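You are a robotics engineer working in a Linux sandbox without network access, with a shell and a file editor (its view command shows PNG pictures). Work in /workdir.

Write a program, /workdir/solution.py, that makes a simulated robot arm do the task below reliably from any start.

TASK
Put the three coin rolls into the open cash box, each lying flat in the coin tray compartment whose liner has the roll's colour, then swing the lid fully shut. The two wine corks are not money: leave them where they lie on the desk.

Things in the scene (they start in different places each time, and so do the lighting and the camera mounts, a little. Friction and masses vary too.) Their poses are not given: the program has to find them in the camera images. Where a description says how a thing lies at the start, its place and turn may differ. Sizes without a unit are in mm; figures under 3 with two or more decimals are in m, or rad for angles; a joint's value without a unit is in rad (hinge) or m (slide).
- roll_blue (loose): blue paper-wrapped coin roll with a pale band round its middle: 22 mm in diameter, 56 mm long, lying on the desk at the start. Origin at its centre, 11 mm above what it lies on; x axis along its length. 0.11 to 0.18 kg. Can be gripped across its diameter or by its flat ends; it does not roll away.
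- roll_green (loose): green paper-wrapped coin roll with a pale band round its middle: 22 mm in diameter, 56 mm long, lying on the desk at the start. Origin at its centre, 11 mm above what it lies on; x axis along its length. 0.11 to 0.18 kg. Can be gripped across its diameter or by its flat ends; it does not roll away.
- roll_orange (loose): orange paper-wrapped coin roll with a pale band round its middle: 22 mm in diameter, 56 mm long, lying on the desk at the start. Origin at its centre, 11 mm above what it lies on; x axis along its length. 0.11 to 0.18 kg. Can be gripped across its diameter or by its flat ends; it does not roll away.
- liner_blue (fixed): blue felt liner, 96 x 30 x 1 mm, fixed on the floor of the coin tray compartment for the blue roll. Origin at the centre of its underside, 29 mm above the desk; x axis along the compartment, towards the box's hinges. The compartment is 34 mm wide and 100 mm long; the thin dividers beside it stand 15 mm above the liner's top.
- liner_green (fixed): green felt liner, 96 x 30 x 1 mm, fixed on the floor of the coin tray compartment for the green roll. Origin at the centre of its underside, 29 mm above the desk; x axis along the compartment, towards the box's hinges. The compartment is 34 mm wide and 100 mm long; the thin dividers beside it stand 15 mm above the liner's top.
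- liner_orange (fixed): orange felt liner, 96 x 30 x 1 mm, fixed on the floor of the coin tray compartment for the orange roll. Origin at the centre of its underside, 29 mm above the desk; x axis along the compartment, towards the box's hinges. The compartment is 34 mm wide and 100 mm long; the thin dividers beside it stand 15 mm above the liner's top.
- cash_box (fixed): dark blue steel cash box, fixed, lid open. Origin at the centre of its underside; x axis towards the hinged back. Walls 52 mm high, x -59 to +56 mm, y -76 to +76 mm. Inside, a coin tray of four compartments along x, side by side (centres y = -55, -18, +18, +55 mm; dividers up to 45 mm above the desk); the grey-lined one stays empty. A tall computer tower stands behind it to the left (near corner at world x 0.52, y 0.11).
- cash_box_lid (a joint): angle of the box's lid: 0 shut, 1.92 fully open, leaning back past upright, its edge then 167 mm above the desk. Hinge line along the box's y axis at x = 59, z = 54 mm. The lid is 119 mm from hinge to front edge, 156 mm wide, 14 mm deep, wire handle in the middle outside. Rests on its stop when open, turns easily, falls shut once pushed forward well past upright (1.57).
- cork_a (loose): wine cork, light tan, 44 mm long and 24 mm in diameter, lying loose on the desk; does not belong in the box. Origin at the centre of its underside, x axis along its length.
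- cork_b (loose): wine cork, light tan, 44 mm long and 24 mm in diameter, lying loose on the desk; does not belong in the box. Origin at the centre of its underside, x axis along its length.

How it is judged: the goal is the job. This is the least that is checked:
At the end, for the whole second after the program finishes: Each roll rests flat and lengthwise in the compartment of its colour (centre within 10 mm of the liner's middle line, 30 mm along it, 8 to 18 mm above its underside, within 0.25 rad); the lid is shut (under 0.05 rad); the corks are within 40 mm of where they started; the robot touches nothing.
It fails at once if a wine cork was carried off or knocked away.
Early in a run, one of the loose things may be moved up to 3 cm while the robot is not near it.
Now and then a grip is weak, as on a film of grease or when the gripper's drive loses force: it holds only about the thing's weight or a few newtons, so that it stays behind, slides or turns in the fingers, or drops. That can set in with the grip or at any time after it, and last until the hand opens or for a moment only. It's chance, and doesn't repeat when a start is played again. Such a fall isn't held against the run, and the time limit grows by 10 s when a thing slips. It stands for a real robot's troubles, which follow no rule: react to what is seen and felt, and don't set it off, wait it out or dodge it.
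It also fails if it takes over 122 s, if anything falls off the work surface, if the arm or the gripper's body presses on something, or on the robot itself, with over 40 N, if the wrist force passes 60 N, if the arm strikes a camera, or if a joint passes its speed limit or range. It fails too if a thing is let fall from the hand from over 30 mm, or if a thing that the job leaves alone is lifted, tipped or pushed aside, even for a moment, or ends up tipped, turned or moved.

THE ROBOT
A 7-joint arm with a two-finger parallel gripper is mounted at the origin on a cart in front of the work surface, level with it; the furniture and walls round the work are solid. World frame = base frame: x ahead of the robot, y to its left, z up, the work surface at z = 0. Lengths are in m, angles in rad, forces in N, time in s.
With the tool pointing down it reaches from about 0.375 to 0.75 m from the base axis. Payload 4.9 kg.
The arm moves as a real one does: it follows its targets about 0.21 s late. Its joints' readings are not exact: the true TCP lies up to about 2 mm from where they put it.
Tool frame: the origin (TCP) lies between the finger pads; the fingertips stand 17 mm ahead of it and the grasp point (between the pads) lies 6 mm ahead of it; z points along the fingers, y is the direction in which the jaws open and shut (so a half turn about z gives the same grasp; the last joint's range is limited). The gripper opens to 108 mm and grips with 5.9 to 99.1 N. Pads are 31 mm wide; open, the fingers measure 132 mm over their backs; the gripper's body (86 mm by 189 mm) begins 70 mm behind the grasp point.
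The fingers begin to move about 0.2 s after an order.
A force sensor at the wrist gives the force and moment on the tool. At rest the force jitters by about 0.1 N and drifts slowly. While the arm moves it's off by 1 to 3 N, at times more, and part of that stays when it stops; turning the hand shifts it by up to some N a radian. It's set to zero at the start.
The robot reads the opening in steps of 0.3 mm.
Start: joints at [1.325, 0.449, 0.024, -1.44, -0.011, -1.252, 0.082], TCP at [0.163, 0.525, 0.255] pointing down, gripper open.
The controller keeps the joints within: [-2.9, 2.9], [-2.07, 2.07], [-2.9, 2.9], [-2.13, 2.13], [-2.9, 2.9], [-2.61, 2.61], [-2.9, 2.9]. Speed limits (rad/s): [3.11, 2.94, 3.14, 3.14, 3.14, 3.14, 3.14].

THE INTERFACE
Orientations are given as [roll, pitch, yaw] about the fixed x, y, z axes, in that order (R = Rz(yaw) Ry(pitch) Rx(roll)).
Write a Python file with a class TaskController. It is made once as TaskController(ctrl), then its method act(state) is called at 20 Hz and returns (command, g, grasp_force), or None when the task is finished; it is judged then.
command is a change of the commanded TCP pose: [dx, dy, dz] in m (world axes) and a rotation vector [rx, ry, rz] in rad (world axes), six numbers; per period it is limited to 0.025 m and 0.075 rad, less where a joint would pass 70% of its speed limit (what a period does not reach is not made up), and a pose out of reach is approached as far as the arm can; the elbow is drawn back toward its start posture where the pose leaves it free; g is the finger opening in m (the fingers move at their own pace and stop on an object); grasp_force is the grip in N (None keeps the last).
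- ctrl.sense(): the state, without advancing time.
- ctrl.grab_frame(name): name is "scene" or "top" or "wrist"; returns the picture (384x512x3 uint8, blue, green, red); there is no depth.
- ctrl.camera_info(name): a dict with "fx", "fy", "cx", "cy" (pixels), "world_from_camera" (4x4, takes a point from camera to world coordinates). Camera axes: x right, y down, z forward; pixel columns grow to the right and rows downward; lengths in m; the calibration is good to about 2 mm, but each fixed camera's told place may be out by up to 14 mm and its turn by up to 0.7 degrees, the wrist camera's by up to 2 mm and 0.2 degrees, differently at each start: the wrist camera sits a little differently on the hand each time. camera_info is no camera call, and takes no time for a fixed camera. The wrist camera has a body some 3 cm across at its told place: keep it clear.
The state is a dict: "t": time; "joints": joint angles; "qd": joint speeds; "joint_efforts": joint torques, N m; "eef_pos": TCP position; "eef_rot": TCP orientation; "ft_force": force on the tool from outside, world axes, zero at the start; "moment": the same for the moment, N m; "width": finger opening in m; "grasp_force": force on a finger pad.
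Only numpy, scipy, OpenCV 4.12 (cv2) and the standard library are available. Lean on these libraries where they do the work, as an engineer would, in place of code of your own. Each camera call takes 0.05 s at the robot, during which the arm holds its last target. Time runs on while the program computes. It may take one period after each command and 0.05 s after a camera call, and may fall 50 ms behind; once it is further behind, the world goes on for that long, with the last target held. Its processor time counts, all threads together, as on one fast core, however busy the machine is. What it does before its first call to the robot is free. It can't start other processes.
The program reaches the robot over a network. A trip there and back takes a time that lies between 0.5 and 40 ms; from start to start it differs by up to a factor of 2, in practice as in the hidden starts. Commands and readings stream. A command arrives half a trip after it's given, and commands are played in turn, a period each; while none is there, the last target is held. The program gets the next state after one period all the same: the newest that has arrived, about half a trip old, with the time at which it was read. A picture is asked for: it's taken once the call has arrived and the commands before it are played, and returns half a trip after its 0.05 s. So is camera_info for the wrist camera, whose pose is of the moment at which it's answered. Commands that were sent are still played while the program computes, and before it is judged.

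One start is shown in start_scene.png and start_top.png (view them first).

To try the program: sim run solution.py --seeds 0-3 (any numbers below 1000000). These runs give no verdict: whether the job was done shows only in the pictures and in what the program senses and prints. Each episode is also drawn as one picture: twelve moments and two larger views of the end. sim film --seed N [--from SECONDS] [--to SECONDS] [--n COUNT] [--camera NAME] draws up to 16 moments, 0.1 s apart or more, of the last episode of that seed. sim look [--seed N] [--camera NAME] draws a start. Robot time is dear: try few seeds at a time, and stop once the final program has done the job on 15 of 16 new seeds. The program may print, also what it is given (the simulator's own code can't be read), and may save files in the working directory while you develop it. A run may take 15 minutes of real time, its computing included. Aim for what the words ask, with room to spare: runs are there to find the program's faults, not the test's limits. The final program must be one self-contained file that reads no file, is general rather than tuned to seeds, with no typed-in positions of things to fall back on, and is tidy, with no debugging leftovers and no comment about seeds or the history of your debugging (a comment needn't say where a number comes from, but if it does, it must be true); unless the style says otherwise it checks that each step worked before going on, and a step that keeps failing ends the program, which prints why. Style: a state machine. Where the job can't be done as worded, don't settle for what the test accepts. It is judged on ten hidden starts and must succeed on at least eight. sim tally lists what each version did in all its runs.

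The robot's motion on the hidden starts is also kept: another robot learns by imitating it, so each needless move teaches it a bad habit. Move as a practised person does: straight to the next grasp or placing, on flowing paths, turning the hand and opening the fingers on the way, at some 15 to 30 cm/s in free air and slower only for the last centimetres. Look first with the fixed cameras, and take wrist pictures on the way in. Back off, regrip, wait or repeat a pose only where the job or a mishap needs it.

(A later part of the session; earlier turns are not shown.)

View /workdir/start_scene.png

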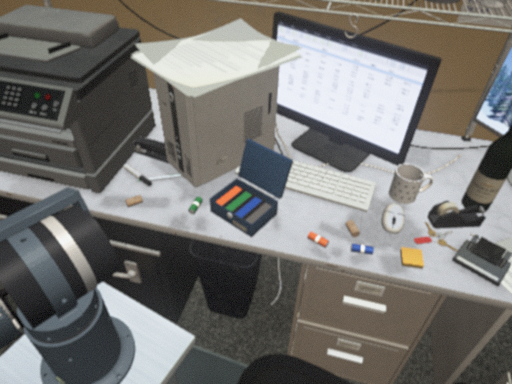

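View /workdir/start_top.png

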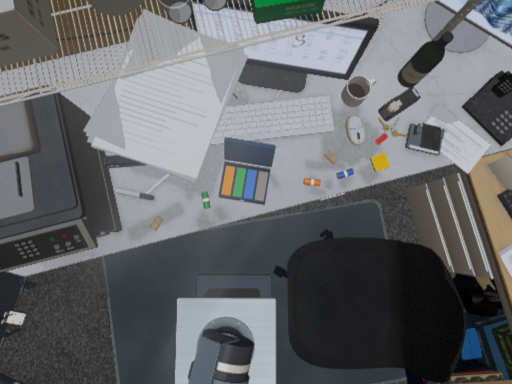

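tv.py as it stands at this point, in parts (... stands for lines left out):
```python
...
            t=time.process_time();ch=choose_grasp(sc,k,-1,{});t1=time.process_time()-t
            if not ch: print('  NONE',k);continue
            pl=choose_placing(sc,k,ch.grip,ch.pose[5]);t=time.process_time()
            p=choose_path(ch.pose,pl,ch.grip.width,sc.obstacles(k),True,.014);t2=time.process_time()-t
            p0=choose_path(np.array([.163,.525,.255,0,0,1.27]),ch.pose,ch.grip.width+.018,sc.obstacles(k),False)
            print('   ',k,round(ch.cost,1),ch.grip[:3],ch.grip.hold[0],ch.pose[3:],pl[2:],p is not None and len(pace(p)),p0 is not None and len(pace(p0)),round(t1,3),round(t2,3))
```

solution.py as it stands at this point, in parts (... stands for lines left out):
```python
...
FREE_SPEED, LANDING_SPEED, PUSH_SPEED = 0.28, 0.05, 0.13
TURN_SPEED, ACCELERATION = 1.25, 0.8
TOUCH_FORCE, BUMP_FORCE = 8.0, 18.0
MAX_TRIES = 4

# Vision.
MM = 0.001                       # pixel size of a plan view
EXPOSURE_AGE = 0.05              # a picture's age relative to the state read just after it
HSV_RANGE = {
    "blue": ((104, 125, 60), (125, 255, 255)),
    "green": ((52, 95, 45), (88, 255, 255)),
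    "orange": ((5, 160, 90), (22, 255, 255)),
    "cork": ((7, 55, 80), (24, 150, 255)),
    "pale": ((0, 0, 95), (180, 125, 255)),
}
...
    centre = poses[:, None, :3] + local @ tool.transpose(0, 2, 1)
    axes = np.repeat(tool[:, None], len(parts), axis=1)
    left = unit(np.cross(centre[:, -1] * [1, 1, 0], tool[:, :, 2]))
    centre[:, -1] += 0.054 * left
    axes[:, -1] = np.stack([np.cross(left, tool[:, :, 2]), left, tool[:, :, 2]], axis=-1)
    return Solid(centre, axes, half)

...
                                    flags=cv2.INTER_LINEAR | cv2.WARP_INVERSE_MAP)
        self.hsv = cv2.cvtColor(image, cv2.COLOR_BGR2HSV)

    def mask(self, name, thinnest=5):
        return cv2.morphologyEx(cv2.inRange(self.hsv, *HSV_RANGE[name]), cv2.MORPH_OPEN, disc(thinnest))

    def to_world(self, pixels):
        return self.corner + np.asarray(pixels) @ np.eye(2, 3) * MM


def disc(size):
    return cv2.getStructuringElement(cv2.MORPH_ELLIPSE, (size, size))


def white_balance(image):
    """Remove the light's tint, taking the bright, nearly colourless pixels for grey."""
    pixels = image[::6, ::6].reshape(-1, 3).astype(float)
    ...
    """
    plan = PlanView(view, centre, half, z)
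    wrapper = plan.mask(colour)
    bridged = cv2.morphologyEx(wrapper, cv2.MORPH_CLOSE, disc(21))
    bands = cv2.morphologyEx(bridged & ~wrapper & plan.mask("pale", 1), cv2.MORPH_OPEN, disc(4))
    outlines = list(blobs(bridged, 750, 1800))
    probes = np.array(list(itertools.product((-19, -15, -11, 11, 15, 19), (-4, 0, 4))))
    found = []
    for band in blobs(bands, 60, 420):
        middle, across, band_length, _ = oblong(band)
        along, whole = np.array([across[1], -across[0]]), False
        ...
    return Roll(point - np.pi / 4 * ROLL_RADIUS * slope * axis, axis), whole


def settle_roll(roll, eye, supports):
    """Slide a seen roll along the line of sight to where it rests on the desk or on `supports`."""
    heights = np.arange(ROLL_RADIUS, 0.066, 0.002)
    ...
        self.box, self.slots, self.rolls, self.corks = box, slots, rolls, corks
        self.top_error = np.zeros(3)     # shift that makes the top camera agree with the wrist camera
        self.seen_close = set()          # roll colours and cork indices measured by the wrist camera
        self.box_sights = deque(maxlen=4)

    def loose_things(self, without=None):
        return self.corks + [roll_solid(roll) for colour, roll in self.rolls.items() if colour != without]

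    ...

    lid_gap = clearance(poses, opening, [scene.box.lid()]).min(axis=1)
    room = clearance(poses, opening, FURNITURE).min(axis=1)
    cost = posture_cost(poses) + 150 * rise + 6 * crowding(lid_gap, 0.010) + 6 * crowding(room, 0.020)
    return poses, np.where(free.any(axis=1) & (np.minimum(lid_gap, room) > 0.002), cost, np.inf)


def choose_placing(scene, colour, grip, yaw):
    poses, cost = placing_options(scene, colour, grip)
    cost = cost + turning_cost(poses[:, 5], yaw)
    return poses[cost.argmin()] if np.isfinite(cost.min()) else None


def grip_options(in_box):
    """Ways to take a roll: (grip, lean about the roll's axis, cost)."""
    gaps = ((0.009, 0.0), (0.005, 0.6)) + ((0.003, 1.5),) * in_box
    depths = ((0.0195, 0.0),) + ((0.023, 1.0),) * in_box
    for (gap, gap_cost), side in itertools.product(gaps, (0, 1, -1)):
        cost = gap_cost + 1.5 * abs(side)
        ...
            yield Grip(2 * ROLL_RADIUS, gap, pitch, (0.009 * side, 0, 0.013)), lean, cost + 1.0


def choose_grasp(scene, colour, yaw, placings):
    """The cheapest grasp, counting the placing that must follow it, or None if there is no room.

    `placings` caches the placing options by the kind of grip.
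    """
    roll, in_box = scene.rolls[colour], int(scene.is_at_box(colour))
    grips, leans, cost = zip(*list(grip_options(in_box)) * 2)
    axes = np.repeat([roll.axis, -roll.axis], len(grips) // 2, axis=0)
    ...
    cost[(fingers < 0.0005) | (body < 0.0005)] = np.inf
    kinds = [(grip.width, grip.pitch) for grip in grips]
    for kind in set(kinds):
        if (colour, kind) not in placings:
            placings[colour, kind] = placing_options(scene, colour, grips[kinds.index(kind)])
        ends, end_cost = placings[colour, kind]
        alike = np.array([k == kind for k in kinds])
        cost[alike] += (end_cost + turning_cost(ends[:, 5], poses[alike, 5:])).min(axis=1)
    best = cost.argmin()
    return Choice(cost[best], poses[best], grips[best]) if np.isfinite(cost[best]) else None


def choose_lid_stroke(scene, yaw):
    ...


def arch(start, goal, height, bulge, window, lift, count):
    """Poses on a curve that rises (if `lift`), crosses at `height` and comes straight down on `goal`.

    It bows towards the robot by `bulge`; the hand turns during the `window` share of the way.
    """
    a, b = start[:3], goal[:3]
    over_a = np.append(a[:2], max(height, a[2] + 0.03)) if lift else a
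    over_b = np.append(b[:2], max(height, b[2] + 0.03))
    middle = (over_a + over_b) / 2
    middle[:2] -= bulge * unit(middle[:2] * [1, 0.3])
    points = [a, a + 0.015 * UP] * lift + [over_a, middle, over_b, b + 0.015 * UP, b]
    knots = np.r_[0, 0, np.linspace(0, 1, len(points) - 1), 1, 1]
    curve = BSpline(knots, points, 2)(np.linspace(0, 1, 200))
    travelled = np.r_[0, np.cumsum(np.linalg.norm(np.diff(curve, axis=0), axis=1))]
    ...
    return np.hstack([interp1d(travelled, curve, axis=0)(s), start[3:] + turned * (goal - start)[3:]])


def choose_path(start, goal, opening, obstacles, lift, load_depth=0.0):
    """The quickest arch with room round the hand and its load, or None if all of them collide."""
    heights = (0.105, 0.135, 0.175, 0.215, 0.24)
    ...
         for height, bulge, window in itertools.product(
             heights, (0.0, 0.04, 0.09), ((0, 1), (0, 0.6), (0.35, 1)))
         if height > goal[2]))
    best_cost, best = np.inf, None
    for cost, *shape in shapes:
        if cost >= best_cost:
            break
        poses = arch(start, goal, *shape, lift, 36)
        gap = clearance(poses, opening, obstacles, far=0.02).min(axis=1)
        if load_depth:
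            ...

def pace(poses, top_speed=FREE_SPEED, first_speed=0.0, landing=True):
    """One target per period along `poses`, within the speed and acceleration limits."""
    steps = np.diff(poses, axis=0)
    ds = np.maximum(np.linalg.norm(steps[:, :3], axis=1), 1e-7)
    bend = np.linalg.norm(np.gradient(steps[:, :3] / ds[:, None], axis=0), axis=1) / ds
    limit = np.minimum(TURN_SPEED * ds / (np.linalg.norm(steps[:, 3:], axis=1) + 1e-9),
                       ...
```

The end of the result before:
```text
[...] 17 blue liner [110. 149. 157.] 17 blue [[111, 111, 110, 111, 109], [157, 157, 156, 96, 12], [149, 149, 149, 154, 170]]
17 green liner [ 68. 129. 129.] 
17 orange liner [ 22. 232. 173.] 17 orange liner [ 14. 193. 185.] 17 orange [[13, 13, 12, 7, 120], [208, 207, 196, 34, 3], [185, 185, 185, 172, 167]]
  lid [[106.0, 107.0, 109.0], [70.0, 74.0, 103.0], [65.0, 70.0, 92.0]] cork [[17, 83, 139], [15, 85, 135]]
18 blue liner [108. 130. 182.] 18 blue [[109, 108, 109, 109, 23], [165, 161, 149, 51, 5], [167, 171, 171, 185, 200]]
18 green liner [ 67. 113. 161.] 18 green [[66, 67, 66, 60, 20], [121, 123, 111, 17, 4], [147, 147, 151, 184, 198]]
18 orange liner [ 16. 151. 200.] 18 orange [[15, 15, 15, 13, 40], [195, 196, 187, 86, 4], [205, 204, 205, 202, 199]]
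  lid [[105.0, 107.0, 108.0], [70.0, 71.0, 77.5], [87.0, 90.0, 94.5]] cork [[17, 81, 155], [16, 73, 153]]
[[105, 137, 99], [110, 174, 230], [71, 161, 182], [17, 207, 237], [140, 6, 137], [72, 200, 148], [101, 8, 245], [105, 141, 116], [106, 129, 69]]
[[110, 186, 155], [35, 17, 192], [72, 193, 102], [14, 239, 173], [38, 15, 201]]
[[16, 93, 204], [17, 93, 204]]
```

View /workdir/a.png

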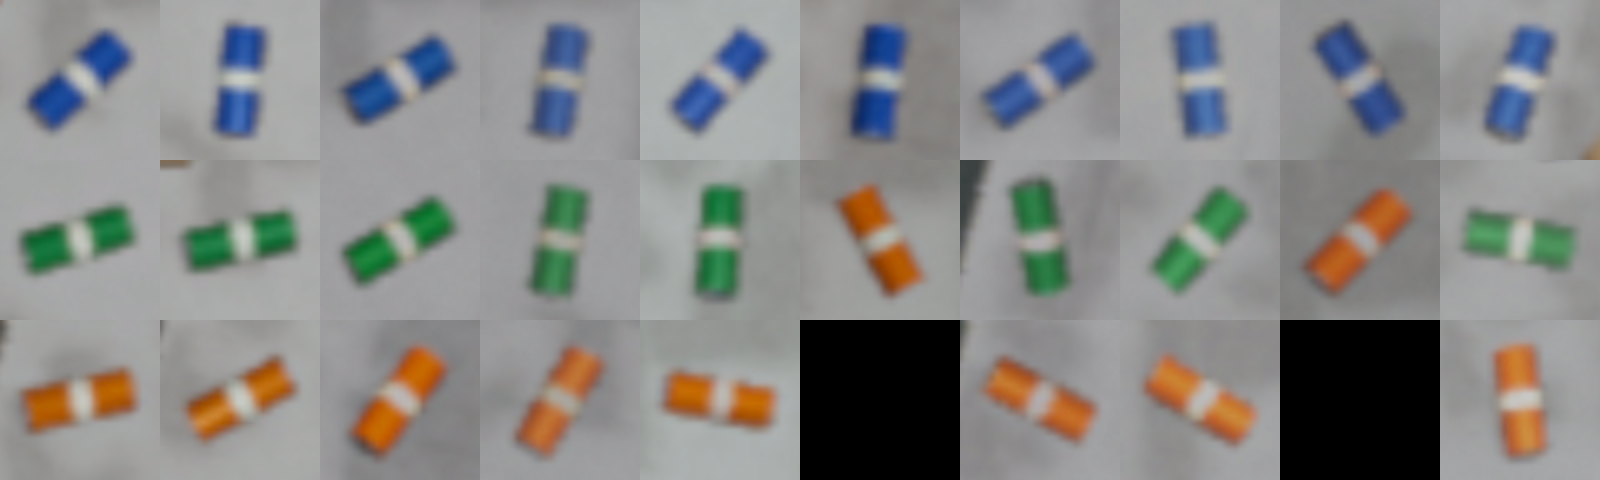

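```bash
cd /workdir; cat > ed.py <<'E'
def sub(*pairs):
    s=open('solution.py').read()
    for a,b in pairs:
        assert s.count(a)==1,(s.count(a),a)
        s=s.replace(a,b)
    open('solution.py','w').write(s)
E
python3 - <<'E'
from ed import sub
sub(('((104, 125, 60), (125','((100, 75, 50), (125'),('((52, 95, 45), (88','((52, 55, 40), (88'),('((5, 160, 90), (22','((5, 112, 80), (24'),('((7, 55, 80), (24, 150, 255))','((7, 42, 70), (26, 140, 255))'),
('''    def mask(self, name, thinnest=5):
        return cv2.morphologyEx(cv2.inRange(self.hsv, *HSV_RANGE[name]), cv2.MORPH_OPEN, disc(thinnest))
''','''    def mask(self, name, thinnest=5):
        """Pixels of a colour; for the rolls' colours only the vivid ones, which leaves out steel and cork."""
        mask = cv2.inRange(self.hsv, *HSV_RANGE[name])
        if name in COLOURS and mask.any():
            chroma = cv2.multiply(self.hsv[..., 1], self.hsv[..., 2], scale=1 / 255)
            mask[chroma < 0.45 * max(np.percentile(chroma[mask > 0], 98), 70)] = 0
        return cv2.morphologyEx(mask, cv2.MORPH_OPEN, disc(thinnest))
'''),
('def white_balance(','''def bridge(mask, span=25):
    """Fill the gaps that a short straight line can cross."""
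    mid, result = span // 2, mask.copy()
    for angle in np.arange(8) * np.pi / 8:
        steps = np.round(np.outer(np.arange(-mid, mid + 1), (np.cos(angle), np.sin(angle)))).astype(int)
        line = np.zeros((span, span), np.uint8)
        line[tuple((mid + steps).T)] = 1
        result |= cv2.morphologyEx(mask, cv2.MORPH_CLOSE, line)
    return result


def white_balance('''),
('cv2.morphologyEx(wrapper, cv2.MORPH_CLOSE, disc(21))','bridge(wrapper)'),
('blobs(bands, 60, 420)','blobs(bands, 60, 480)'),
('np.stack([np.cross(left, tool[:, :, 2]), left, tool[:, :, 2]], axis=-1)','np.stack([ahead, left, np.cross(ahead, left)], axis=-1)'),
('    centre[:, -1] += 0.054 * left\n','    ahead = unit(np.cross(left, UP))\n    centre[:, -1] += 0.054 * left\n'),
('crowding(room, 0.020)','crowding(room, 0.016)'),('((0.0195, 0.0),)','((0.020, 0.0),)'),
('''    over_a = np.append(a[:2], max(height, a[2] + 0.03)) if lift else a
    over_b = np.append(b[:2], max(height, b[2] + 0.03))
    middle = (over_a + over_b) / 2
    middle[:2] -= bulge * unit(middle[:2] * [1, 0.3])
    points = [a, a + 0.015 * UP] * lift + [over_a, middle, over_b, b + 0.015 * UP, b]
''','''    over_a, over_b = (pose[:3] + 0.02 * UP - attitude(pose).apply(UP) * max(height - pose[2] - 0.02, 0.015)
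                      for pose in (start, goal))
    across = np.linspace(over_a if lift else a, over_b, 5)
    across[:, 0] -= bulge * np.array([0, 0.8, 1, 0.8, 0])
    points = [a, a + 0.02 * UP] * lift + [*across, b + 0.02 * UP, b]
'''),
("and comes straight down on `goal`","and comes down on `goal`"),
('''    steps = np.diff(poses, axis=0)
''','''    steps = np.diff(poses, axis=0)
'''),
)
E
cat >> solution.py <<'E'


# ---------------------------------------------------------------- robot

class Robot:
    """The arm, the gripper and the cameras. Methods that take time are generators, one step a period."""

    def __init__(self, ctrl):
        self.ctrl = ctrl
        self.cameras = {name: ctrl.camera_info(name) for name in ("top", "scene", "wrist")}
        self.state = ctrl.sense()
        self.target = self.pose
        self.sent = self.target.copy()
        self.opening = self.state["width"]
        self.speed = 0.0
        self.route = np.empty((0, 6))
        self.forces = deque([self.state["ft_force"]], maxlen=20)
        self.tool_from_camera = (np.linalg.inv(self.tool_frame(self.pose))
                                 @ self.cameras["wrist"]["world_from_camera"])

    @staticmethod
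    def pose_in(state):
        return make_poses(np.array([state["eef_pos"]]), turn("xyz", [state["eef_rot"]]))[0]

    @staticmethod
    def tool_frame(pose):
        frame = np.eye(4)
        frame[:3, :3], frame[:3, 3] = attitude(pose).as_matrix(), pose[:3]
        return frame

    @property
    def pose(self):
        return self.pose_in(self.state)

    @property
    def contact_force(self):
        """The wrist force less its slowly changing offset."""
        return np.linalg.norm(self.forces[-1] - np.median(self.forces, axis=0))

    def distance_to(self, pose):
        return np.linalg.norm(self.state["eef_pos"] - pose[:3])

    def read(self, state):
        self.state = state
        self.forces.append(state["ft_force"])

    def command(self):
        """The next step along the route."""
        if len(self.route):
            self.target, self.route = self.route[0], self.route[1:]
        shift = self.target[:3] - self.sent[:3]
        spin = (attitude(self.target) * attitude(self.sent).inv()).as_rotvec()
        self.sent, self.speed = self.target, np.linalg.norm(shift) / PERIOD
        return np.r_[shift, spin], self.opening, GRIP_FORCE

    def steer(self, goal):
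        """Bend the rest of the route so that it ends on `goal`, well before it gets there."""
        route = self.route if len(self.route) else self.target[None]
        change = goal - route[-1]
        periods = int(np.max(np.abs(change) / np.repeat([0.002, 0.02], 3))) + 1
        route = np.pad(route, ((max(0, periods + 6 - len(route)), 0), (0, 0)), "edge")
        self.route = route + change * smoothstep(np.arange(1, len(route) + 1) / (len(route) - 6))[:, None]

    def move_straight(self, goal, speed=FREE_SPEED):
        self.route = pace(np.linspace(self.target, goal, 60), speed, landing=False)

    def brake(self):
        self.route = self.route[[i for i in (0, 1) if i < len(self.route)]]

    def give_way(self):
        """Take the target back to where the hand is, to relieve a contact."""
        self.route = np.linspace(self.target, self.pose + 0.001 * np.eye(6)[2], 6)[1:]
        if self.distance_to(self.target) < 0.02:
            self.route = np.r_[self.route[-1, :3], self.target[3:]][None]

    def finish_route(self):
        while len(self.route):
            yield
        yield from self.wait_until(lambda: self.distance_to(self.target) < 0.003, 0.6)

    def wait_until(self, condition, timeout):
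        deadline = self.state["t"] + timeout
        while not condition():
            if self.state["t"] > deadline:
                return False
            yield
        return True

    def fixed_view(self, name, shift=0.0):
        frame = np.array(self.cameras[name]["world_from_camera"])
        frame[:3, 3] += shift
        return View(white_balance(self.ctrl.grab_frame(name)), self.cameras[name], frame)

    def wrist_view(self):
        """A wrist picture and the hand's pose at the moment it was taken."""
        image = self.ctrl.grab_frame("wrist")
        after = self.ctrl.sense()
        share = 1 - EXPOSURE_AGE / max(after["t"] - self.state["t"], 0.01)
        pose = self.pose + share * (self.pose_in(after) - self.pose)
        return self.view_from(pose, white_balance(image)), pose

    def view_from(self, pose, image=None):
        return View(image, self.cameras["wrist"], self.tool_frame(pose) @ self.tool_from_camera)

    def has_in_sight(self, point, border):
        """Whether a point is in the part of the wrist picture that the hand leaves free."""
        u, v = self.view_from(self.pose).pixel(point)
        between_fingers = abs(u - 272) < 20 and v < 235
        return border < u < 512 - border and border < v and (v < 185 or between_fingers)


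# ---------------------------------------------------------------- state machine

class State(Enum):
    SURVEY = auto()
    CHOOSE = auto()
    APPROACH = auto()
    GRASP = auto()
    CARRY = auto()
    RELEASE = auto()
    SEARCH = auto()
    REACH_LID = auto()
    PUSH_LID = auto()
    DONE = auto()


class GiveUp(Exception):
    """A step cannot be done, or keeps failing."""


class TaskController:
    """Each state is a method that runs over some periods and returns the next state."""

    def __init__(self, ctrl):
        cv2.setNumThreads(1)
        self.robot = Robot(ctrl)
        self.scene = None
        self.todo = list(COLOURS)
        self.colour = None               # the roll being worked on
        self.choice = None               # its grasp
        self.unchecked = None            # a roll let go but not yet seen in its compartment
        self.failures = Counter()
        self.machine = self.run()

    def act(self, state):
        self.robot.read(state)
        try:
            next(self.machine)
        except StopIteration:
            return None
        except GiveUp as reason:
            self.report(f"giving up: {reason}")
            return None
        return self.robot.command()

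    def run(self):
        handlers = {
            State.SURVEY: self.survey, State.CHOOSE: self.choose, State.APPROACH: self.approach,
            State.GRASP: self.grasp, State.CARRY: self.carry, State.RELEASE: self.release,
            State.SEARCH: self.search, State.REACH_LID: self.reach_lid, State.PUSH_LID: self.push_lid,
        }
        state = State.SURVEY
        while state is not State.DONE:
            state = yield from handlers[state]()
        self.report("done: the rolls are in their compartments and the lid is shut")

    def report(self, text):
        print(f"{self.robot.state['t']:5.1f} s  {text}")

    def failed(self, what):
        self.report(what)
        self.failures[what] += 1
        if self.failures[what] >= MAX_TRIES:
            raise GiveUp(f"{what} ({MAX_TRIES} times)")

    # States

    def survey(self):
        """Find the box, the rolls and the corks from above."""
        view = self.robot.fixed_view("top")
        box = find_box(view)
        rolls = {c: find_roll(view, c, DESK_CENTRE, DESK_HALF, ROLL_RADIUS)[0] for c in COLOURS}
        if box is None or any(roll is None for roll in rolls.values()):
            self.failed("the top camera does not show the box and all three rolls")
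            yield
            return State.SURVEY
        self.scene = Scene(*box, rolls, list(find_corks(view, DESK_CENTRE, DESK_HALF)))
        return State.CHOOSE

    def choose(self):
        """Take the roll that is nearest and easiest to get at next; with none left, the lid."""
        if not self.todo:
            return State.REACH_LID
        robot, options = self.robot, []
        for colour in self.todo:
            choice = choose_grasp(self.scene, colour, robot.target[5])
            if choice is not None:
                options.append((choice.cost + 12 * robot.distance_to(choice.pose), colour, choice))
        if not options:
            self.colour = self.todo[0]
            self.failed(f"no room to grip the {self.colour} roll")
            yield from self.rise()
            return State.SEARCH
        _, self.colour, self.choice = min(options)
        return State.APPROACH

    def approach(self):
        """Bring the open fingers down round the roll, correcting from pictures on the way."""
        robot, scene, colour = self.robot, self.scene, self.colour
        _, goal, grip = self.choice
        opening = grip.width + 2 * grip.gap
        if not self.set_off(goal, opening, colour):
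            yield from self.rise()
            return State.SEARCH
        looks = [0.22, 0.075]            # distances from the grasp at which a wrist picture is due
        scene.seen_close.discard(colour)
        while len(robot.route):
            yield
            if robot.contact_force > BUMP_FORCE:
                self.failed(f"bumped into something on the way to the {colour} roll")
                yield from self.back_off()
                return State.SEARCH
            if self.unchecked:
                if self.is_over_walls() and not self.check_placed():
                    return State.SEARCH
                continue
            robot.opening = opening
            distance = robot.distance_to(goal)
            if looks and distance < looks[0] and (
                    distance < looks[-1] or robot.has_in_sight(scene.rolls[colour].centre, 55)):
                looks = [d for d in looks if d < distance - 0.02]
                self.look_round(colour)
                if not looks and colour not in scene.seen_close:
                    self.failed(f"the {colour} roll is not where it was seen")
                    robot.brake()
                    return State.SEARCH
                self.choice, similar = revise_grasp(scene, colour, self.choice)
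                if not similar:
                    self.failed(f"the {colour} roll needs another grip than planned")
                    robot.brake()
                    return State.CHOOSE if self.choice is None else State.APPROACH
                _, goal, grip = self.choice
                opening = grip.width + 2 * grip.gap
                robot.steer(goal)
            elif not scene.box_sights and robot.has_in_sight(scene.box.to_world(LINER_Z * UP), 70):
                self.look_round(colour)
                scene.track(robot.fixed_view("top", scene.top_error), close=False)
        return State.GRASP

    def grasp(self):
        """Close on the roll and check its width between the pads."""
        robot, width = self.robot, self.choice.grip.width
        if not (yield from robot.wait_until(lambda: robot.distance_to(robot.target) < 0.009, 0.6)):
            self.failed(f"the hand did not get down to the {self.colour} roll")
            yield from self.back_off()
            return State.SEARCH
        robot.opening = 0.0
        yield from robot.wait_until(
            lambda: robot.state["grasp_force"] > GRIP_FORCE / 2 or robot.state["width"] < width - 0.005, 0.9)
        if self.is_holding():
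            del self.scene.rolls[self.colour]
            return State.CARRY
        self.failed(f"the grip on the {self.colour} roll missed")
        yield from self.open_to(max(width, robot.state["width"]) + 2 * self.choice.grip.gap)
        yield from self.rise()
        return State.SEARCH

    def carry(self):
        """Take the roll to its compartment and lower it in, watching the grip all the way."""
        robot, scene, colour, grip = self.robot, self.scene, self.colour, self.choice.grip
        goal = choose_placing(scene, colour, grip, robot.target[5])
        if goal is None:
            raise GiveUp(f"no room for the hand at the {colour} compartment")
        if not self.set_off(goal, grip.width, colour, grip.hold[2] + ROLL_RADIUS - FINGERTIP):
            yield from self.rise()
            return State.CARRY
        looked, deadline = False, np.inf
        while robot.distance_to(goal) > 0.004 or len(robot.route):
            yield
            distance = robot.distance_to(goal)
            if not self.is_holding():
                self.failed(f"the {colour} roll slipped")
                robot.brake()
                yield from self.open_to(grip.width + 2 * grip.gap)
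                return State.SEARCH
            if distance < 0.009 and robot.contact_force > TOUCH_FORCE:
                self.report(f"touched down {distance * 1000:.0f} mm early")
                robot.give_way()
                break
            if not len(robot.route):
                deadline = min(deadline, robot.state["t"] + 1.0)
            if robot.contact_force > BUMP_FORCE or robot.state["t"] > deadline:
                self.failed(f"stopped short of the {colour} compartment")
                yield from self.back_off()
                return State.CARRY
            if not looked and distance < 0.075:
                looked = True
                view, pose = robot.wrist_view()
                grip = measure_hold(view, pose, colour, grip)
                view.image[HELD_PIXELS] = 0
                scene.refine_box(view, self.steadiness())
                revised = choose_placing(scene, colour, grip, goal[5], most_turn=0.5)
                goal = goal if revised is None else revised
                robot.steer(goal)
        return State.RELEASE

    def release(self):
        """Open just enough to free the roll. Its seat is checked as the hand leaves."""
        if not (yield from self.open_to(self.choice.grip.width + 2 * RELEASE_GAP)):
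            self.report("the fingers are slow to open")
        centre = self.scene.liner_centre(self.colour) + ROLL_RADIUS * UP
        self.scene.rolls[self.colour] = Roll(centre, self.scene.box.axes[:, 0])
        self.todo.remove(self.colour)
        self.unchecked = self.colour
        return State.CHOOSE

    def search(self):
        """Find a roll that is not where it should be, moving the hand only if no camera shows it."""
        robot, scene, colour = self.robot, self.scene, self.colour
        yield from self.rise()
        if self.unchecked and not self.check_placed():
            return State.SEARCH
        here = robot.target[:3]
        aside = scene.box.to_world((-0.10, -0.25 if here[1] > scene.box.origin[1] - 0.12 else 0.0, 0.21))
        for spot in (None, np.array([min(here[0], 0.5) - 0.04, here[1], 0.21]), aside):
            if spot is not None:
                yaw = heading(spot) + np.clip(robot.target[5] - heading(spot), -MAX_TWIST, MAX_TWIST)
                if not self.set_off(np.r_[spot, 0, 0, yaw], robot.opening, colour, landing=False):
                    continue
                yield from robot.finish_route()
            if self.locate(colour):
                return State.CHOOSE
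        raise GiveUp(f"no camera shows the {colour} roll")

    def reach_lid(self):
        """Bring the shut fingers over the lid and down behind its top edge."""
        robot = self.robot
        start, self.stroke_end = choose_lid_stroke(self.scene, robot.target[5])
        if not self.set_off(start, 0.0, landing=False):
            yield from self.rise()
            return State.REACH_LID
        while len(robot.route):
            yield
            if robot.contact_force > BUMP_FORCE:
                self.failed("bumped into something on the way to the lid")
                yield from self.back_off()
                return State.REACH_LID
            if not self.unchecked:
                robot.opening = 0.0
            elif self.is_over_walls() and not self.check_placed():
                return State.SEARCH
        return State.PUSH_LID

    def push_lid(self):
        """Draw the lid forward past upright and see that it has fallen shut."""
        robot = self.robot
        robot.move_straight(self.stroke_end, PUSH_SPEED)
        while len(robot.route):
            yield
            if robot.contact_force > BUMP_FORCE:
                self.failed("the lid does not give")
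                yield from self.back_off()
                return State.REACH_LID
        yield from robot.finish_route()
        if (yield from robot.wait_until(self.is_lid_shut, 1.5)):
            return State.DONE
        self.failed("the lid is still open")
        return State.REACH_LID

    # Moves shared by the states

    def set_off(self, goal, opening, ignore=None, load_depth=0.0, landing=True):
        """Start along a clear path to `goal`; False if there is none."""
        robot = self.robot
        lift = bool(robot.target[2] < CLEAR_HEIGHT - 0.005 and robot.speed < 0.03)
        path = choose_path(robot.target, goal, (robot.state["width"], opening),
                           self.scene.obstacles(ignore), lift, load_depth)
        if path is None:
            self.failed("no clear path")
            return False
        robot.route = pace(path, first_speed=0.0 if lift else robot.speed / 2, landing=landing)
        return True

    def rise(self):
        """Come to rest with the fingers clear of everything that lies on the desk."""
        robot = self.robot
        while len(robot.route):
            yield
        if robot.target[2] < CLEAR_HEIGHT - 0.002:
            robot.move_straight(np.r_[robot.target[:2], CLEAR_HEIGHT, robot.target[3:]])
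        yield from robot.finish_route()

    def back_off(self):
        self.robot.give_way()
        yield from self.rise()
        if self.robot.distance_to(self.robot.target) > 0.004:
            # The controller has dropped part of a command, so count from where the hand is.
            self.robot.target = self.robot.sent = self.robot.pose

    def open_to(self, opening):
        robot = self.robot
        robot.opening = opening
        return (yield from robot.wait_until(lambda: robot.state["width"] > opening - 0.002, 1.0))

    # Checks shared by the states

    def is_holding(self):
        return abs(self.robot.state["width"] - self.choice.grip.width) < 0.004

    def is_over_walls(self):
        return self.robot.state["eef_pos"][2] - FINGERTIP > WALL_Z + 0.015

    def steadiness(self):
        """How much to trust a wrist picture taken now."""
        return 1 / (1 + 10 * self.robot.speed)

    def look_round(self, colour):
        """Update the scene from a wrist picture."""
        scene, (view, _) = self.scene, self.robot.wrist_view()
        scene.refine_box(view, self.steadiness())
        scene.track(view, close=True)
        if scene.is_at_box(colour) or colour not in scene.seen_close:
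            centre = scene.rolls[colour].centre
            roll, _ = scene.sight_roll(view, colour, centre, (0.07, 0.07), centre[2])
            if roll is not None:
                scene.rolls[colour] = roll
                scene.seen_close.add(colour)

    def locate(self, colour):
        """Look for a roll all over the desk and the box."""
        robot, scene = self.robot, self.scene
        for camera in ("wrist", "top", "scene"):
            shift = scene.top_error * (camera == "top")
            view = robot.wrist_view()[0] if camera == "wrist" else robot.fixed_view(camera, shift)
            roll, _ = scene.sight_roll(view, colour, DESK_CENTRE, DESK_HALF, LINER_Z)
            if roll is not None:
                scene.rolls[colour] = roll
                if camera != "scene" and scene.is_seated(colour):
                    self.report(f"the {colour} roll lies in its compartment")
                    self.todo.remove(colour)
                return True
        return False

    def check_placed(self):
        """See that the roll just let go is seated; if not, make it the job in hand again."""
        scene, colour, self.unchecked = self.scene, self.unchecked, None
        view, _ = self.robot.wrist_view()
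        roll, _ = scene.sight_roll(view, colour, scene.liner_centre(colour), (0.07, 0.07), LINER_Z + ROLL_RADIUS)
        if roll is not None:
            scene.rolls[colour] = roll
            if scene.is_seated(colour):
                self.report(f"the {colour} roll lies in its compartment")
                return True
        self.failed(f"the {colour} roll is not seen seated")
        self.robot.brake()
        self.todo.append(colour)
        self.colour = colour
        return False

    def is_lid_shut(self):
        """From the front, none of the box's green and orange contents shows, and the lid's steel does."""
        box = self.scene.box
        plan = PlanView(self.robot.fixed_view("scene"), box.origin, (0.10, 0.10), WALL_Z)
        contents = cv2.countNonZero(plan.mask("green") | plan.mask("orange"))
        return contents < 30 and cv2.countNonZero(plan.mask("steel")) > 8000
E
python3 - <<'E'
from ed import sub
sub(('''def choose_grasp(scene, colour, yaw, placings):
    """The cheapest grasp, counting the placing that must follow it, or None if there is no room.

    `placings` caches the placing options by the kind of grip.
    """
''','''def grasp_options(scene, colour, yaw):
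    """Costs, poses and grips of the ways to take a roll, counting the placing that must follow."""
'''),
('''        if (colour, kind) not in placings:
            placings[colour, kind] = placing_options(scene, colour, grips[kinds.index(kind)])
        ends, end_cost = placings[colour, kind]
''','''        if (colour, kind) not in scene.placings:
            scene.placings[colour, kind] = placing_options(scene, colour, grips[kinds.index(kind)])
        ends, end_cost = scene.placings[colour, kind]
'''),
('''    best = cost.argmin()
    return Choice(cost[best], poses[best], grips[best]) if np.isfinite(cost[best]) else None
''','''    return cost, poses, grips


def cheapest(cost, poses, grips):
    best = cost.argmin()
    return Choice(cost[best], poses[best], grips[best]) if np.isfinite(cost[best]) else None


def choose_grasp(scene, colour, yaw):
    return cheapest(*grasp_options(scene, colour, yaw))


def revise_grasp(scene, colour, old):
    """Choose again after a closer look, favouring the grasp under way. Also tells if it is much the same."""
    cost, poses, grips = grasp_options(scene, colour, old.pose[5])
    change = np.linalg.norm((poses - old.pose)[:, 3:], axis=1)
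    new = cheapest(cost + 5 * np.minimum(change, 0.8), poses, grips)
    return new, new is not None and np.linalg.norm((new.pose - old.pose)[3:]) < 0.6
'''),
('''def choose_placing(scene, colour, grip, yaw):
    poses, cost = placing_options(scene, colour, grip)
    cost = cost + turning_cost(poses[:, 5], yaw)
''','''def choose_placing(scene, colour, grip, yaw, most_turn=np.inf):
    poses, cost = placing_options(scene, colour, grip)
    cost = np.where(np.abs(poses[:, 5] - yaw) < most_turn, cost + turning_cost(poses[:, 5], yaw), np.inf)
'''),
('        self.box_sights = deque(maxlen=4)\n','        self.box_sights = deque(maxlen=4)\n        self.placings = {}               # placing options by colour and kind of grip, for ranking grasps\n'),
('MAX_TRIES = 4','CLEAR_HEIGHT = 0.095             # TCP height at which the fingers pass over the box\nMAX_TRIES = 4'),
('HSV_RANGE = {','HELD_PIXELS = np.s_[195:, 205:340]    # where a held roll shows in the wrist picture\nHSV_RANGE = {'),
('    "pale":','    "steel": ((92, 40, 20), (125, 255, 255)),\n    "pale":'),
('def settle_roll(','''def measure_hold(view, pose, colour, grip):
    """The grip, with the roll's place along the pads as the wrist picture shows it."""
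    expected = pose[:3] + attitude(pose).apply(grip.hold)
    roll, _ = find_roll(view, colour, expected, (0.05, 0.05), expected[2])
    if roll is None:
        return grip
    along_pads = attitude(pose).inv().apply(roll.centre - pose[:3])[0]
    return grip._replace(hold=(along_pads, *grip.hold[1:]))


def settle_roll('''),
('        self.failures = Counter()','        self.stroke_end = None           # where the push on the lid ends\n        self.failures = Counter()'),
('def choose_path(start, goal, opening,','def choose_path(start, goal, openings,'),
('    best_cost, best = np.inf, None\n','    opening = np.interp(np.arange(36), (6, 18), openings)\n    best_cost, best = np.inf, None\n'),
('arch(start, goal, *shape, lift, 36)','arch(start, goal, *shape, lift, len(opening))'),
)
E
sed -i 's/,-1,{})/,-1)/; s/pl,ch.grip.width,/pl,[ch.grip.width]*2,/; s/ch.pose,ch.grip.width+.018/ch.pose,[.108,ch.grip.width+.018]/' tv.py; OMP_NUM_THREADS=1 python3 tv.py
```

```text
0 (array([ 0.5222, -0.0378,  5.9831]), [-0.0183, -0.055, 0.0183]) [([0.6, -0.28], True), ([0.57, -0.2], True), ([0.53, -0.32], True)] 2 0.173
    blue 3.6 (0.022, 0.009, 0.0) 0.0 [ 0.     -0.     -0.7446] [ 0.0659  0.0955 -0.0296 -0.3001] 45 94 0.029 0.023
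    green 3.3 (0.056, 0.009, 0.0) 0.0 [ 0.2293 -0.0707 -1.8698] [ 0.0687  0.0546 -0.163  -1.8639] 35 84 0.033 0.011
    orange 3.0 (0.056, 0.009, 0.0) 0.0 [ 0.     -0.     -1.7814] [ 0.0717  0.0546 -0.163  -1.8639] 54 93 0.03 0.021
1 (array([ 0.5124, -0.1047,  0.2678]), [0.055, -0.0183, 0.0183]) [([0.55, -0.38], True), ([0.46, 0.04], True), ([0.43, 0.14], True)] 2 0.147
    blue 2.4 (0.056, 0.009, 0.0) 0.0 [ 0.     -0.     -1.4678] [ 0.0698  0.037  -0.135  -1.303 ] 46 95 0.028 0.005
    green 4.7 (0.056, 0.009, 0.0) 0.0 [ 0.3103 -0.1825 -2.1023] [ 0.0679  0.0265 -0.0964 -1.303 ] 39 91 0.031 0.008
    orange 4.7 (0.022, 0.009, 0.0) 0.0 [-0.0991 -0.013   0.1305] [0.0659 0.0964 0.0265 0.2678] 46 62 0.027 0.035
2 (array([ 0.545 , -0.0674,  6.0388]), [0.0183, -0.0183, -0.055]) [([0.63, -0.36], True), ([0.43, 0.11], True), ([0.62, -0.21], True)] 2 0.166
    blue 3.6 (0.022, 0.009, 0.0) 0.0 [ 0.     -0.     -0.3458] [ 0.0659  0.097  -0.0242 -0.2444] 51 100 0.026 0.021
    green 4.4 (0.056, 0.009, 0.0) 0.0 [-0.0157 -0.119  -0.1316] [ 0.0717  0.0636 -0.1597  1.3334] 44 61 0.031 0.011
    orange 8.1 (0.022, 0.009, 0.2) 0.0 [ 0.1982 -0.0268  1.4365] [ 0.0737 -0.0484 -0.1941 -0.2444] 45 94 0.029 0.011
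3 (array([ 0.524 , -0.0558,  0.0526]), [-0.0183, 0.055, -0.055]) [([0.56, -0.2], True), ([0.6, -0.29], True), ([0.42, 0.06], True)] 2 0.116
    blue 4.4 (0.022, 0.009, 0.0) 0.0 [ 0.     -0.     -1.4852] [0.0659 0.0999 0.0053 0.0526] 49 85 0.024 0.024
    green 3.1 (0.056, 0.009, 0.0) 0.0 [ 0.     -0.     -1.7993] [ 0.0717  0.1075 -0.1341 -1.5112] 53 94 0.027 0.019
    orange 4.3 (0.056, 0.005, 0.0) 0.0 [ 0.1052 -0.0577 -2.0724] [ 0.0687  0.1075 -0.1341 -1.5112] 37 74 0.025 0.004
4 (array([ 0.506 , -0.0031,  6.0567]), [0.0183, 0.055, -0.0183]) [([0.61, -0.25], True), ([0.61, -0.18], True), ([0.6, -0.36], True)] 2 0.151
    blue 3.6 (0.056, 0.009, 0.0) 0.0 [ 0.     -0.     -2.1196] [ 0.0717  0.0664 -0.1585 -1.7903] 47 87 0.024 0.038
    green 4.2 (0.056, 0.009, 0.0) 0.0 [ 0.1032 -0.0612 -2.1065] [ 0.0724  0.1645 -0.1797 -1.7832] 48 100 0.029 0.051
    orange 3.6 (0.022, 0.009, 0.0) 0.0 [ 0.     -0.     -0.9414] [ 0.0659  0.0974 -0.0225 -0.2265] 53 99 0.027 0.024
5 (array([ 0.5299, -0.0174,  6.1675]), [-0.055, 0.0183, 0.055]) [([0.57, -0.23], True), ([0.64, -0.3], True), ([0.45, 0.25], True)] 2 0.176
    blue 3.3 (0.056, 0.009, 0.0) 0.0 [ 0.     -0.     -2.3661] [ 0.0687  0.0836 -0.1502 -1.6794] 36 87 0.031 0.005
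    green 4.5 (0.056, 0.005, 0.0) 0.0 [ 0.     -0.     -1.0727] [ 0.0717  0.0836 -0.1502 -1.6794] 50 96 0.029 0.026
  NONE orange
6 (array([ 0.5377, -0.0154,  6.1858]), [0.0183, -0.055, -0.0183]) [([0.67, -0.26], True), ([0.55, -0.18], True), ([0.59, -0.25], True)] 2 0.176
    blue 6.1 (0.056, 0.009, 0.0) 0.006 [ 0.   -0.    0.16] [ 0.0711  0.0863 -0.1486  1.4805] 47 96 0.028 0.025
    green 4.2 (0.056, 0.005, 0.0) 0.0 [ 0.     -0.      0.1848] [ 0.0687  0.0863 -0.1486  1.4805] 39 87 0.024 0.005
    orange 3.7 (0.022, 0.009, 0.0) 0.0 [ 0.     -0.     -1.0237] [ 0.0659  0.0995 -0.0097 -0.0973] 44 92 0.027 0.008
7 (array([ 0.551 , -0.008 ,  6.1353]), [0.055, -0.0183, -0.055]) [([0.65, -0.3], True), ([0.57, -0.23], True), ([0.5, 0.23], True)] 2 0.154
    blue 5.1 (0.056, 0.009, 0.0) 0.0 [ 0.     -0.     -0.1499] [ 0.0739  0.2777 -0.1786  1.4441] 52 97 0.027 0.034
    green 3.3 (0.056, 0.009, 0.0) 0.0 [ 0.     -0.     -2.0076] [ 0.0717  0.0787 -0.1528 -1.7117] 42 84 0.029 0.009
  NONE orange
8 (array([ 0.5555, -0.0866,  0.1977]), [-0.0183, 0.055, -0.055]) [([0.44, 0.16], True), ([0.42, 0.26], True), ([0.64, -0.23], True)] 2 0.198
    blue 3.7 (0.056, 0.009, 0.0) 0.0 [-0.0511 -0.1086 -0.4396] [ 0.0698  0.0275 -0.1373 -1.3731] 48 63 0.033 0.028
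    green 6.7 (0.022, 0.009, -0.2) 0.0 [ 0.2029  0.0933 -0.6719] [0.0722 0.2503 0.2572 0.228 ] 49 False 0.036 0.148
    orange 5.4 (0.022, 0.009, 0.0) 0.0 [ 0.     -0.     -1.7796] [ 0.071   0.     -0.      0.1977] 50 99 0.03 0.01
9 (array([ 0.5366, -0.064 ,  0.1526]), [-0.055, 0.0183, -0.0183]) [([0.48, 0.1], True), ([0.57, -0.23], True), ([0.62, -0.26], True)] 2 0.188
    blue 4.4 (0.056, 0.009, 0.0) 0.0 [ 0.0017 -0.36    0.0046] [ 0.0687  0.1204 -0.1227 -1.4111] 45 62 0.029 0.01
    green 3.8 (0.056, 0.009, 0.0) 0.0 [ 0.1658  0.1735 -0.7626] [ 0.0698  0.0213 -0.1384 -1.4182] 43 93 0.031 0.009
    orange 2.9 (0.056, 0.009, 0.0) 0.0 [ 0.     -0.     -0.4553] [ 0.0698  0.0213 -0.1384 -1.4182] 42 94 0.03 0.009
10 (array([ 0.5529, -0.0272,  6.0972]), [-0.0183, 0.055, -0.055]) [([0.65, -0.18], True), ([0.62, -0.36], True), ([0.66, -0.25], True)] 2 0.175
    blue 13.0 (0.022, 0.005, -0.2) 0.009 [ 0.2148  0.0612 -0.8254] [ 0.0685  0.134   0.1786 -0.176 ] 46 92 0.037 0.059
    green 5.7 (0.056, 0.009, 0.0) 0.006 [ 0.     -0.      0.0616] [ 0.0722  0.1716 -0.1729  1.3988] 54 99 0.031 0.043
    orange 5.4 (0.022, 0.009, 0.0) 0.0 [ 0.     -0.      0.1756] [ 0.071  0.    -0.    -0.186] 50 96 0.028 0.019
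11 (array([ 0.5165, -0.0365,  5.9883]), [-0.0183, 0.0183, 0.055]) [([0.59, -0.39], True), ([0.42, 0.14], True), ([0.63, -0.29], True)] 2 0.186
    blue 3.7 (0.056, 0.009, 0.0) 0.0 [ 0.     -0.      0.1298] [ 0.0717  0.0554 -0.1627  1.283 ] 48 100 0.034 0.016
    green 4.6 (0.056, 0.009, 0.0) 0.0 [-0.1161 -0.0305 -1.3137] [ 0.0717  0.0554 -0.1627 -1.8586] 43 75 0.033 0.051
    orange 3.8 (0.056, 0.009, 0.0) 0.0 [ 0.     -0.     -0.5007] [ 0.0724  0.1519 -0.1905 -1.8516] 60 95 0.024 0.044
12 (array([ 0.5308, -0.0443,  6.0609]), [-0.055, 0.055, 0.0183]) [([0.42, 0.31], True), ([0.6, -0.37], True), ([0.44, 0.19], True)] 2 0.176
    blue 8.2 (0.056, 0.005, 0.0) 0.006 [ 0.3376  0.1249 -1.2166] [ 0.0676  0.1653 -0.179  -1.779 ] 54 False 0.039 0.064
    green 3.1 (0.056, 0.009, 0.0) 0.0 [ 0.     -0.     -1.1214] [ 0.0717  0.0671 -0.1582 -1.7861] 54 98 0.025 0.02
    orange 4.5 (0.056, 0.009, 0.0) 0.0 [ 0.     -0.      0.0804] [ 0.0717  0.0671 -0.1582  1.3555] 43 60 0.027 0.026
13 (array([ 0.5741, -0.0508,  6.1546]), [0.0183, -0.055, -0.0183]) [([0.59, -0.28], True), ([0.38, 0.28], True), ([0.46, 0.06], True)] 2 0.183
    blue 3.6 (0.056, 0.009, 0.0) 0.0 [ 0.     -0.     -2.1897] [ 0.0717  0.0816 -0.1512 -1.6923] 44 88 0.028 0.008
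    green 8.0 (0.022, 0.009, -0.2) 0.0 [ 0.1965 -0.0371 -1.7572] [ 0.0767  0.1235  0.186  -0.1185] 55 81 0.038 0.031
    orange 5.8 (0.022, 0.009, 0.2) 0.0 [ 0.0939 -0.1766  0.4884] [ 0.0687  0.0722 -0.2113 -0.1386] 36 64 0.031 0.005
14 (array([ 0.5544, -0.0916,  0.2403]), [-0.0183, -0.055, 0.055]) [([0.54, -0.34], True), ([0.61, -0.26], True), ([0.62, -0.34], True)] 2 0.188
    blue 3.3 (0.056, 0.009, 0.0) 0.0 [ 0.     -0.     -2.2236] [ 0.0679  0.0238 -0.0971 -1.3305] 39 105 0.031 0.005
    green 2.5 (0.056, 0.009, 0.0) 0.0 [ 0.     -0.     -1.6207] [ 0.0687  0.1306 -0.1117 -1.3235] 33 92 0.017 0.003
    orange 3.7 (0.056, 0.009, 0.0) 0.0 [ 0.     -0.     -2.3755] [ 0.0698  0.0333 -0.136  -1.3305] 49 96 0.026 0.007
15 (array([ 0.5416, -0.0309,  6.0141]), [0.055, -0.055, -0.0183]) [([0.65, -0.19], True), ([0.47, 0.11], True), ([0.62, -0.3], True)] 2 0.193
    blue 10.0 (0.056, 0.005, 0.0) 0.006 [ 0.0316  0.2379 -0.132 ] [ 0.0722  0.1567 -0.1865  1.3158] False False 0.038 0.15
    green 4.6 (0.056, 0.009, 0.0) 0.0 [ 0.2307 -0.2764  0.6956] [ 0.0687  0.0596 -0.1612  1.3087] 36 63 0.043 0.006
    orange 2.9 (0.056, 0.009, 0.0) 0.0 [ 0.    -0.    -1.027] [ 0.0717  0.0596 -0.1612 -1.8329] 47 96 0.03 0.019
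16 (array([ 0.5539, -0.0244,  6.1937]), [-0.055, 0.055, 0.0183]) [([0.56, -0.33], True), ([0.47, 0.24], True), ([0.47, 0.1], True)] 2 0.185
    blue 4.3 (0.022, 0.009, 0.0) 0.0 [ 0.     -0.     -0.8841] [ 0.071   0.     -0.     -0.0895] 41 91 0.027 0.005
    green 7.1 (0.056, 0.009, 0.0) 0.0 [ 0.2079 -0.2939  0.6155] [ 0.0724  0.1875 -0.1555  1.4954] 43 59 0.033 0.037
    orange 7.6 (0.022, 0.009, 0.2) 0.0 [ 0.0936 -0.2027  0.9002] [ 0.0715  0.1785 -0.2182 -0.1096] 37 61 0.031 0.01
17 (array([ 0.5534, -0.0647,  6.2202]), [-0.0183, 0.055, 0.0183]) [([0.43, 0.18], True), ([0.56, -0.24], True), ([0.65, -0.34], True)] 2 0.183
    blue 5.2 (0.056, 0.009, 0.0) 0.006 [ 0.     -0.     -0.5735] [ 0.0693  0.0913 -0.1456 -1.6268] 47 64 0.031 0.035
    green 2.8 (0.056, 0.009, 0.0) 0.0 [ 0.     -0.     -1.1976] [ 0.0717  0.0913 -0.1456 -1.6268] 43 90 0.034 0.01
    orange 4.3 (0.022, 0.005, 0.0) 0.0 [ 0.     -0.     -0.8061] [ 0.0659  0.0998 -0.0063 -0.063 ] 50 99 0.03 0.021
18 (array([ 0.5392, -0.0281,  6.1137]), [-0.0183, 0.0183, 0.055]) [([0.57, -0.36], True), ([0.49, 0.1], True), ([0.54, -0.25], True)] 2 0.19
    blue 3.8 (0.056, 0.009, 0.0) 0.0 [ 0.     -0.      0.3322] [ 0.0717  0.0754 -0.1545  1.4084] 49 98 0.029 0.007
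  NONE green
    orange 4.2 (0.056, 0.009, 0.0) 0.0 [ 0.    -0.    -0.124] [ 0.0724  0.1745 -0.17    1.4154] 46 90 0.024 0.01
```

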